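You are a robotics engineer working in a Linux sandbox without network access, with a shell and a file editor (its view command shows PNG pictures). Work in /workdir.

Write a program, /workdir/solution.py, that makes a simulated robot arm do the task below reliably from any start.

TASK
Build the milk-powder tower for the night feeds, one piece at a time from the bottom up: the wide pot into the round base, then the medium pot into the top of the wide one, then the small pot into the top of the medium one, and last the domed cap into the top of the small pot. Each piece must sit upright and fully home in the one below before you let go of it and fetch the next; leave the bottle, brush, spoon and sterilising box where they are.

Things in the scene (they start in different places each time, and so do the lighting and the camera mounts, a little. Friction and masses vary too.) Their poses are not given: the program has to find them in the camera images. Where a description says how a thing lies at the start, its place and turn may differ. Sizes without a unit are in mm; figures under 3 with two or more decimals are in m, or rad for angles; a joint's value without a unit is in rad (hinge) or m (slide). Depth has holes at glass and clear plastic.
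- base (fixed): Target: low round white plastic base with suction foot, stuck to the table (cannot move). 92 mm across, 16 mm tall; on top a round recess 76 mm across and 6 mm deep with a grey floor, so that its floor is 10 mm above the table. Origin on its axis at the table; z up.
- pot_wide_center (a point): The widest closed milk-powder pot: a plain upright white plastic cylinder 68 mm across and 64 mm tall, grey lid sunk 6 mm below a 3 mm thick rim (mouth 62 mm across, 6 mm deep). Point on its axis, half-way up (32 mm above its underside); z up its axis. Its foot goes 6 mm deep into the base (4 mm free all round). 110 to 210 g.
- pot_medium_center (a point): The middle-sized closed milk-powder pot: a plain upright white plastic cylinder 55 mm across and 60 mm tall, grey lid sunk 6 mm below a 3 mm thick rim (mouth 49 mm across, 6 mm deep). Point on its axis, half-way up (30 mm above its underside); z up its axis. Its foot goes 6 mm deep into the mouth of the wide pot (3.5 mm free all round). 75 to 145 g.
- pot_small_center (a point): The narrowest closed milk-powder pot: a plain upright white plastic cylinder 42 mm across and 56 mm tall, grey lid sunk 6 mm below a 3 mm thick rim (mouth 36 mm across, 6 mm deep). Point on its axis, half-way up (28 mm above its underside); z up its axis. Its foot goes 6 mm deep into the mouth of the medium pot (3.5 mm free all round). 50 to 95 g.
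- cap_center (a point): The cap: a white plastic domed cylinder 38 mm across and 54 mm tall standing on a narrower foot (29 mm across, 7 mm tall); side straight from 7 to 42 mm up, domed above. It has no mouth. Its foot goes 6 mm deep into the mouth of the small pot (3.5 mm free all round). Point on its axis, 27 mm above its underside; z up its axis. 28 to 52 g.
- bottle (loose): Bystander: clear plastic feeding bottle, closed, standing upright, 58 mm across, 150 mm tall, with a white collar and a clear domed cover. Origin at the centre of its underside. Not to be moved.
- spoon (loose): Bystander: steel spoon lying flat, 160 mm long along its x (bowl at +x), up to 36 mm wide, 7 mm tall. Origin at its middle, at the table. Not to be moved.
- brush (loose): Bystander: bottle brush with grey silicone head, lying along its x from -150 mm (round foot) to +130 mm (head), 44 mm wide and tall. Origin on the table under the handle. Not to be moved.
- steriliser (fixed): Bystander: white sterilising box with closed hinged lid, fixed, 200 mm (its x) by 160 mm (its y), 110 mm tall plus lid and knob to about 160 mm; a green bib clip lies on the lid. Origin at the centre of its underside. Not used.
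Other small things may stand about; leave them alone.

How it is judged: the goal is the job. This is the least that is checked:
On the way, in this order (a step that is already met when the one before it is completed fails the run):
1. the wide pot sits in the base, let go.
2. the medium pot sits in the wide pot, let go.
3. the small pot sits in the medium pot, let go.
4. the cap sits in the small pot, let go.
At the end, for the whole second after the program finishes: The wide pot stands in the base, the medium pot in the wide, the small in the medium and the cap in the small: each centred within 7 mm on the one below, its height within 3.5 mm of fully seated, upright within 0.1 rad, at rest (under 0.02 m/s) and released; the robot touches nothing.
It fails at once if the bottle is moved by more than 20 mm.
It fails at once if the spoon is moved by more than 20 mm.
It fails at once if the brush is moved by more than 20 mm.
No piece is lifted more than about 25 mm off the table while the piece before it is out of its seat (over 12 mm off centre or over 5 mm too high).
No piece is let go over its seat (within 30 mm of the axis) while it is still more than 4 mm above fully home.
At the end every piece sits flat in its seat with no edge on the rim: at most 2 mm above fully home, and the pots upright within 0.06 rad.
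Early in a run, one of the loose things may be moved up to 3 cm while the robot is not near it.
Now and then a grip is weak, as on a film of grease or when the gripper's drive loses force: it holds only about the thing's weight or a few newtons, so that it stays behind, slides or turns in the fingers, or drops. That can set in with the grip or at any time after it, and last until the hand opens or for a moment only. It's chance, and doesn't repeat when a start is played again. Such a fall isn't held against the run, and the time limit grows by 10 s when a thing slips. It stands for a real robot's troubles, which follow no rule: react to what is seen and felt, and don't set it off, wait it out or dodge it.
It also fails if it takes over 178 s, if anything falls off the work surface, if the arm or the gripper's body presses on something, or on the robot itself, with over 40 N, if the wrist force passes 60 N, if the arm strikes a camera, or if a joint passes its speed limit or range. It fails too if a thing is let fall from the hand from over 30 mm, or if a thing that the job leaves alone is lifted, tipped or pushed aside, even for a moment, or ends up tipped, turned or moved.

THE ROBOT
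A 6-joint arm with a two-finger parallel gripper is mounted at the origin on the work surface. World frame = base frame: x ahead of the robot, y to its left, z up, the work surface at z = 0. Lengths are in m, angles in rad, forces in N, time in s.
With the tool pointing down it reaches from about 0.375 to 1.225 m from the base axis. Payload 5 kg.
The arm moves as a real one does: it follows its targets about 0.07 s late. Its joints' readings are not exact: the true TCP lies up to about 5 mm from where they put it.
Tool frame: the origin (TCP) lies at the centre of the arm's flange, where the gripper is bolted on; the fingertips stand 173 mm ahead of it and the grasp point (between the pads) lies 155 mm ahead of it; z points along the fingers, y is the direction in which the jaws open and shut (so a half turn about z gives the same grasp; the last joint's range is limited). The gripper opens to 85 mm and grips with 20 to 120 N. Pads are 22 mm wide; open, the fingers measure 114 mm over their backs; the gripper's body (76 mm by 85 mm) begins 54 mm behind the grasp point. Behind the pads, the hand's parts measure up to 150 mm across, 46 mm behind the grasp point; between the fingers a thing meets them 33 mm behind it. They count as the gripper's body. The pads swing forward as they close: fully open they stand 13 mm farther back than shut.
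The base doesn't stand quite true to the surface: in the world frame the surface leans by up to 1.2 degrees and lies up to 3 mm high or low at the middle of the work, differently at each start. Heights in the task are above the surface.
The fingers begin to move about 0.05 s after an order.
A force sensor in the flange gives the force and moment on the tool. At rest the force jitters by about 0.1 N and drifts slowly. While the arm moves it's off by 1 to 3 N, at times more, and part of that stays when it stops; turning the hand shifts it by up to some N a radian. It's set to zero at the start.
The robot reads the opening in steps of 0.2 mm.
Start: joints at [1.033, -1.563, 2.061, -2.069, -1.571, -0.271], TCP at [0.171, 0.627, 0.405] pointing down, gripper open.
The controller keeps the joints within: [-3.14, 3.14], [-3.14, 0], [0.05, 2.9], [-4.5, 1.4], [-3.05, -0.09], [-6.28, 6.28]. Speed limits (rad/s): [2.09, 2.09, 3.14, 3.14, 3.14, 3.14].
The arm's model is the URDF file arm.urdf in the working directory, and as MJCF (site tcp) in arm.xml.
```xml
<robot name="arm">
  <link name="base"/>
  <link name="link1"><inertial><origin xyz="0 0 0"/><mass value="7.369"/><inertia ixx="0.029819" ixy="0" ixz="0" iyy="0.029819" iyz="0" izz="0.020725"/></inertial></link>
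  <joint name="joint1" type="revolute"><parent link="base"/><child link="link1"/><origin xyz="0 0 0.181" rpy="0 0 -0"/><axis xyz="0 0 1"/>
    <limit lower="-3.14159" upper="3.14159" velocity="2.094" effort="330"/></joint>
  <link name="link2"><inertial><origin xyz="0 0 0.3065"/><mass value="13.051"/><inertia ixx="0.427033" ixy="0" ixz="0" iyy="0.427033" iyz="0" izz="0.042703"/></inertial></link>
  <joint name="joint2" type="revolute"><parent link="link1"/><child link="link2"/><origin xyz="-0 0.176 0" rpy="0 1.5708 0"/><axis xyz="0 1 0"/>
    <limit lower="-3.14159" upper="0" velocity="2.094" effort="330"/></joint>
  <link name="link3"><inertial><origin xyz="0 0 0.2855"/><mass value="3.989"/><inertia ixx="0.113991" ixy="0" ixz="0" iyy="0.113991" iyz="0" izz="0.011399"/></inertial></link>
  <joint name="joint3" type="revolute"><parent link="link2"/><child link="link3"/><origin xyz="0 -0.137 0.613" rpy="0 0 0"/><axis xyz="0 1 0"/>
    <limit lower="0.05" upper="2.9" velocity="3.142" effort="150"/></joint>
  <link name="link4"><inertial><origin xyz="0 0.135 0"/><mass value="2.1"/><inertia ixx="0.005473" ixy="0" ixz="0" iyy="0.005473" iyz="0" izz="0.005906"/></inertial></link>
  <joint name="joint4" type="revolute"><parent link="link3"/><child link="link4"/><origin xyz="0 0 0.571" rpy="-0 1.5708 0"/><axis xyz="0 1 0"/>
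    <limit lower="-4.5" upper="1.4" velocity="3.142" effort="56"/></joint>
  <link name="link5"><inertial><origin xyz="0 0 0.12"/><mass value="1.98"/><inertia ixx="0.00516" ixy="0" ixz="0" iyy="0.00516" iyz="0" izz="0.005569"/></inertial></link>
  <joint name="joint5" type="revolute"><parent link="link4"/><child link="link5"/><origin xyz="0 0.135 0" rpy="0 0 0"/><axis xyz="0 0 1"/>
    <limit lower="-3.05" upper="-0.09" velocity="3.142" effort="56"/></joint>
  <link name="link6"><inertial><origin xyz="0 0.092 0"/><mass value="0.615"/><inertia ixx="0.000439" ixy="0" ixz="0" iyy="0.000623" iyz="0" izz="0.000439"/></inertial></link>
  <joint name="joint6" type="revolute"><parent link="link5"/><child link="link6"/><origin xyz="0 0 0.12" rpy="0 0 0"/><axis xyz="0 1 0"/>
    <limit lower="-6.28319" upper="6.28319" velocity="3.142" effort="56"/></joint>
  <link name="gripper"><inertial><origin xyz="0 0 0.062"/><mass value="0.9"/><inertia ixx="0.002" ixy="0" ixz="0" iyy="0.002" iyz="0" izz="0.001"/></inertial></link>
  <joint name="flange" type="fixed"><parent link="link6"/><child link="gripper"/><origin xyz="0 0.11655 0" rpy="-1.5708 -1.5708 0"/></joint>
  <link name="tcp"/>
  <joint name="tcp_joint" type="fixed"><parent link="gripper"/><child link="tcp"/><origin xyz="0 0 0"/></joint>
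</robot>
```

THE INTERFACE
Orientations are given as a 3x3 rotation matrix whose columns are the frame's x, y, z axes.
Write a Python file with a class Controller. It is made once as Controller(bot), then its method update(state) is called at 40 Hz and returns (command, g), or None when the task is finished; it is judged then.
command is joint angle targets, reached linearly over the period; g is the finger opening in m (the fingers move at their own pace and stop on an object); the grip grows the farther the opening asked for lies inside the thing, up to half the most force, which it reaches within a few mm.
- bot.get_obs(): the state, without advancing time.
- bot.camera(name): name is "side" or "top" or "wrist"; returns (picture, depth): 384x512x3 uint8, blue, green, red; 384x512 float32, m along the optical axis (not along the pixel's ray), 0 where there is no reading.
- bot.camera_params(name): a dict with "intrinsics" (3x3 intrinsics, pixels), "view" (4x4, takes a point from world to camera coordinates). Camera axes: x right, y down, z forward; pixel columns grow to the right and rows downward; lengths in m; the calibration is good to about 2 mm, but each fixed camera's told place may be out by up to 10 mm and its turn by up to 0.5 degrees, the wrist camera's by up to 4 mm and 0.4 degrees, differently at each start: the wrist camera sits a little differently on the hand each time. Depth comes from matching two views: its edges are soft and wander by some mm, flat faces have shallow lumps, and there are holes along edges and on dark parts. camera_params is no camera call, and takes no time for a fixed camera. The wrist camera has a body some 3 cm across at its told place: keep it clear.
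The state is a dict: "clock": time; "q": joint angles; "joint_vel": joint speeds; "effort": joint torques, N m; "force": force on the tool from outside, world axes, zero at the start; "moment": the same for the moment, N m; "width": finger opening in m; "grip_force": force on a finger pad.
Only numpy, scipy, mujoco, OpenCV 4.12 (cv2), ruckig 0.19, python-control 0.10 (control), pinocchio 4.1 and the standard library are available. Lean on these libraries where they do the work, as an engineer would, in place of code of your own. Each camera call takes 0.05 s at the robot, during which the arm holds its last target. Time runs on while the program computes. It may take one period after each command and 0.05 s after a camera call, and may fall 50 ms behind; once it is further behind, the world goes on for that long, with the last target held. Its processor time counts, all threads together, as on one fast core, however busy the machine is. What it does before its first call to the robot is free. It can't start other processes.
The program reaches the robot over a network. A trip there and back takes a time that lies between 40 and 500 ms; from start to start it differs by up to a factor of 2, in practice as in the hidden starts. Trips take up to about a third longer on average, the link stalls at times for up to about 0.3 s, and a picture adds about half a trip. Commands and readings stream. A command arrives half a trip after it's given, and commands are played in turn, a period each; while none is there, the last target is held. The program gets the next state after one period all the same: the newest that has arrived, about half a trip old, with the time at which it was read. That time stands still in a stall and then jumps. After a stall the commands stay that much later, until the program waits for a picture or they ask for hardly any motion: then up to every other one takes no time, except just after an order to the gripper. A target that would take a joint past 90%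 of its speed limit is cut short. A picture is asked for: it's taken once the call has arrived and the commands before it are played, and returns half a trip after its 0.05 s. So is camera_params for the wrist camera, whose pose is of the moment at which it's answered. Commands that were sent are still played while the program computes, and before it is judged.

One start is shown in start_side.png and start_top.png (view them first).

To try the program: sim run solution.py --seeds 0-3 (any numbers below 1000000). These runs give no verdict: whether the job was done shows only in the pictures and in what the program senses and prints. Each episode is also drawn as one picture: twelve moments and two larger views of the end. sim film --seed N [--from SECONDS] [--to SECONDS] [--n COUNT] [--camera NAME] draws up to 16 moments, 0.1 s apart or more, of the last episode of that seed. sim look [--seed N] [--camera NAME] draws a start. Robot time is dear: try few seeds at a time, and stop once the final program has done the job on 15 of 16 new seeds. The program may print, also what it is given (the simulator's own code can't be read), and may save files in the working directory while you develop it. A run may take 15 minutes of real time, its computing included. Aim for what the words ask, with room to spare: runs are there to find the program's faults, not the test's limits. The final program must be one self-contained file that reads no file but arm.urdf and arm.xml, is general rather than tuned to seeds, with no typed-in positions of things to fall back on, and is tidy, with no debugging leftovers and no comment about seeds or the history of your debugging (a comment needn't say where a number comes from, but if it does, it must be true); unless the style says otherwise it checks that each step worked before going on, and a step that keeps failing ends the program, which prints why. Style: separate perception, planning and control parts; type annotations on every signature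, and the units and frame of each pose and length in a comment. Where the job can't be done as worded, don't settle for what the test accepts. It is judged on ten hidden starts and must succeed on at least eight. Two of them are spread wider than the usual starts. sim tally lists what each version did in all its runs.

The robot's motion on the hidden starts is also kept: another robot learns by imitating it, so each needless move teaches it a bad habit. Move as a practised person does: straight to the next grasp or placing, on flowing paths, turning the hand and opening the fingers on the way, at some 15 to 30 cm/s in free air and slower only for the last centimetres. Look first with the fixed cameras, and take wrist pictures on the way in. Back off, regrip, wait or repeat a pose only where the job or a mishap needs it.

View /workdir/start_side.png

View /workdir/start_top.png

```bash
cd /workdir; ls -la; cat arm.xml; sim --help; sim run --help; sim look --help; sim film --help; nproc; python -V
```

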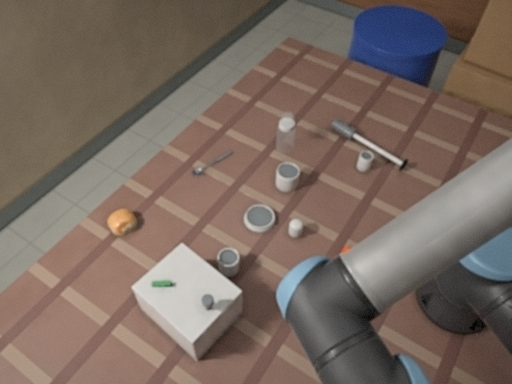

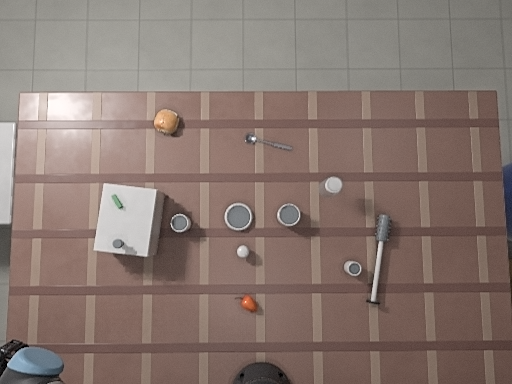

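```text
total 516
drwxr-xr-x  3 agent agent   4096 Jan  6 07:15 .
drwxr-xr-x 23 root  root    4096 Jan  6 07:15 ..
-rw-r--r--  1 agent agent   2856 Jan  1  1970 arm.urdf
-rw-r--r--  1 agent agent   1911 Jan  1  1970 arm.xml
drwxr-xr-x  2 agent agent   4096 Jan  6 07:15 pics
-rw-r--r--  1 agent agent 263750 Jan  1  1970 start_side.png
-rw-r--r--  1 agent agent 239299 Jan  1  1970 start_top.png
<mujoco model="arm">
  <compiler angle="radian" eulerseq="XYZ"/>
  <worldbody>
    <body name="link1" pos="0 0 0.181" euler="0 0 -0">
      <joint name="joint1" axis="0 0 1" range="-3.14159 3.14159" armature="7.38"/>
      <inertial pos="0 0 0" mass="7.369" fullinertia="0.029819 0.029819 0.020725 0 0 0"/>
      <body name="link2" pos="-0 0.176 0" euler="0 1.5708 0">
        <joint name="joint2" axis="0 1 0" range="-3.14159 0" armature="7.38"/>
        <inertial pos="0 0 0.3065" mass="13.051" fullinertia="0.427033 0.427033 0.042703 0 0 0"/>
        <body name="link3" pos="0 -0.137 0.613" euler="0 0 0">
          <joint name="joint3" axis="0 1 0" range="0.05 2.9" armature="2.77"/>
          <inertial pos="0 0 0.2855" mass="3.989" fullinertia="0.113991 0.113991 0.011399 0 0 0"/>
          <body name="link4" pos="0 0 0.571" euler="-0 1.5708 0">
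            <joint name="joint4" axis="0 1 0" range="-4.5 1.4" armature="0.847"/>
            <inertial pos="0 0.135 0" mass="2.1" fullinertia="0.005473 0.005473 0.005906 0 0 0"/>
            <body name="link5" pos="0 0.135 0" euler="0 0 0">
              <joint name="joint5" axis="0 0 1" range="-3.05 -0.09" armature="0.839"/>
              <inertial pos="0 0 0.12" mass="1.98" fullinertia="0.00516 0.00516 0.005569 0 0 0"/>
              <body name="link6" pos="0 0 0.12" euler="0 0 0">
                <joint name="joint6" axis="0 1 0" range="-6.28319 6.28319" armature="0.833"/>
                <inertial pos="0 0.092 0" mass="0.615" fullinertia="0.000439 0.000623 0.000439 0 0 0"/>
                <body name="gripper" pos="0 0.11655 0" euler="-1.5708 -1.5708 0">
                  <inertial pos="0 0 0.062" mass="0.9" diaginertia="0.002 0.002 0.001"/>
                  <site name="tcp" pos="0 0 0"/>
                </body>
              </body>
            </body>
          </body>
        </body>
      </body>
    </body>
  </worldbody>
</mujoco>usage: sim [-h] {run,look,film,tally} ...

positional arguments:
  {run,look,film,tally}

options:
  -h, --help            show this help message and exit
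usage: sim run [-h] [--seeds SEEDS] [--film] program

positional arguments:
  program

options:
  -h, --help     show this help message and exit
  --seeds SEEDS
  --film
usage: sim look [-h] [--seed SEED] [--camera CAMERA]

options:
  -h, --help       show this help message and exit
  --seed SEED
  --camera CAMERA
usage: sim film [-h] [--seed SEED] [--from START] [--to STOP] [--n N]
                [--camera CAMERA]

options:
  -h, --help       show this help message and exit
  --seed SEED
  --from START
  --to STOP
  --n N
  --camera CAMERA
4
Python 3.13.15
```

```bash
cd /workdir; for s in 1 2 3 4 5 6; do sim look --seed $s; done; ls pics; sim tally
```

```text
picture: /workdir/pics/look_1.png
picture: /workdir/pics/look_2.png
picture: /workdir/pics/look_3.png
picture: /workdir/pics/look_4.png
picture: /workdir/pics/look_5.png
picture: /workdir/pics/look_6.png
look_1.png
look_2.png
look_3.png
look_4.png
look_5.png
look_6.png
no runs yet
```

```bash
cd /workdir; python -c "
import cv2,numpy as np
ims=[cv2.imread(f'pics/look_{i}.png') for i in range(1,7)]
print(ims[0].shape)
cv2.imwrite('pics/m.png',np.vstack([np.hstack(ims[i:i+2]) for i in (0,2,4)]))"
```

View /workdir/pics/m.png

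```text
(384, 512, 3)
```

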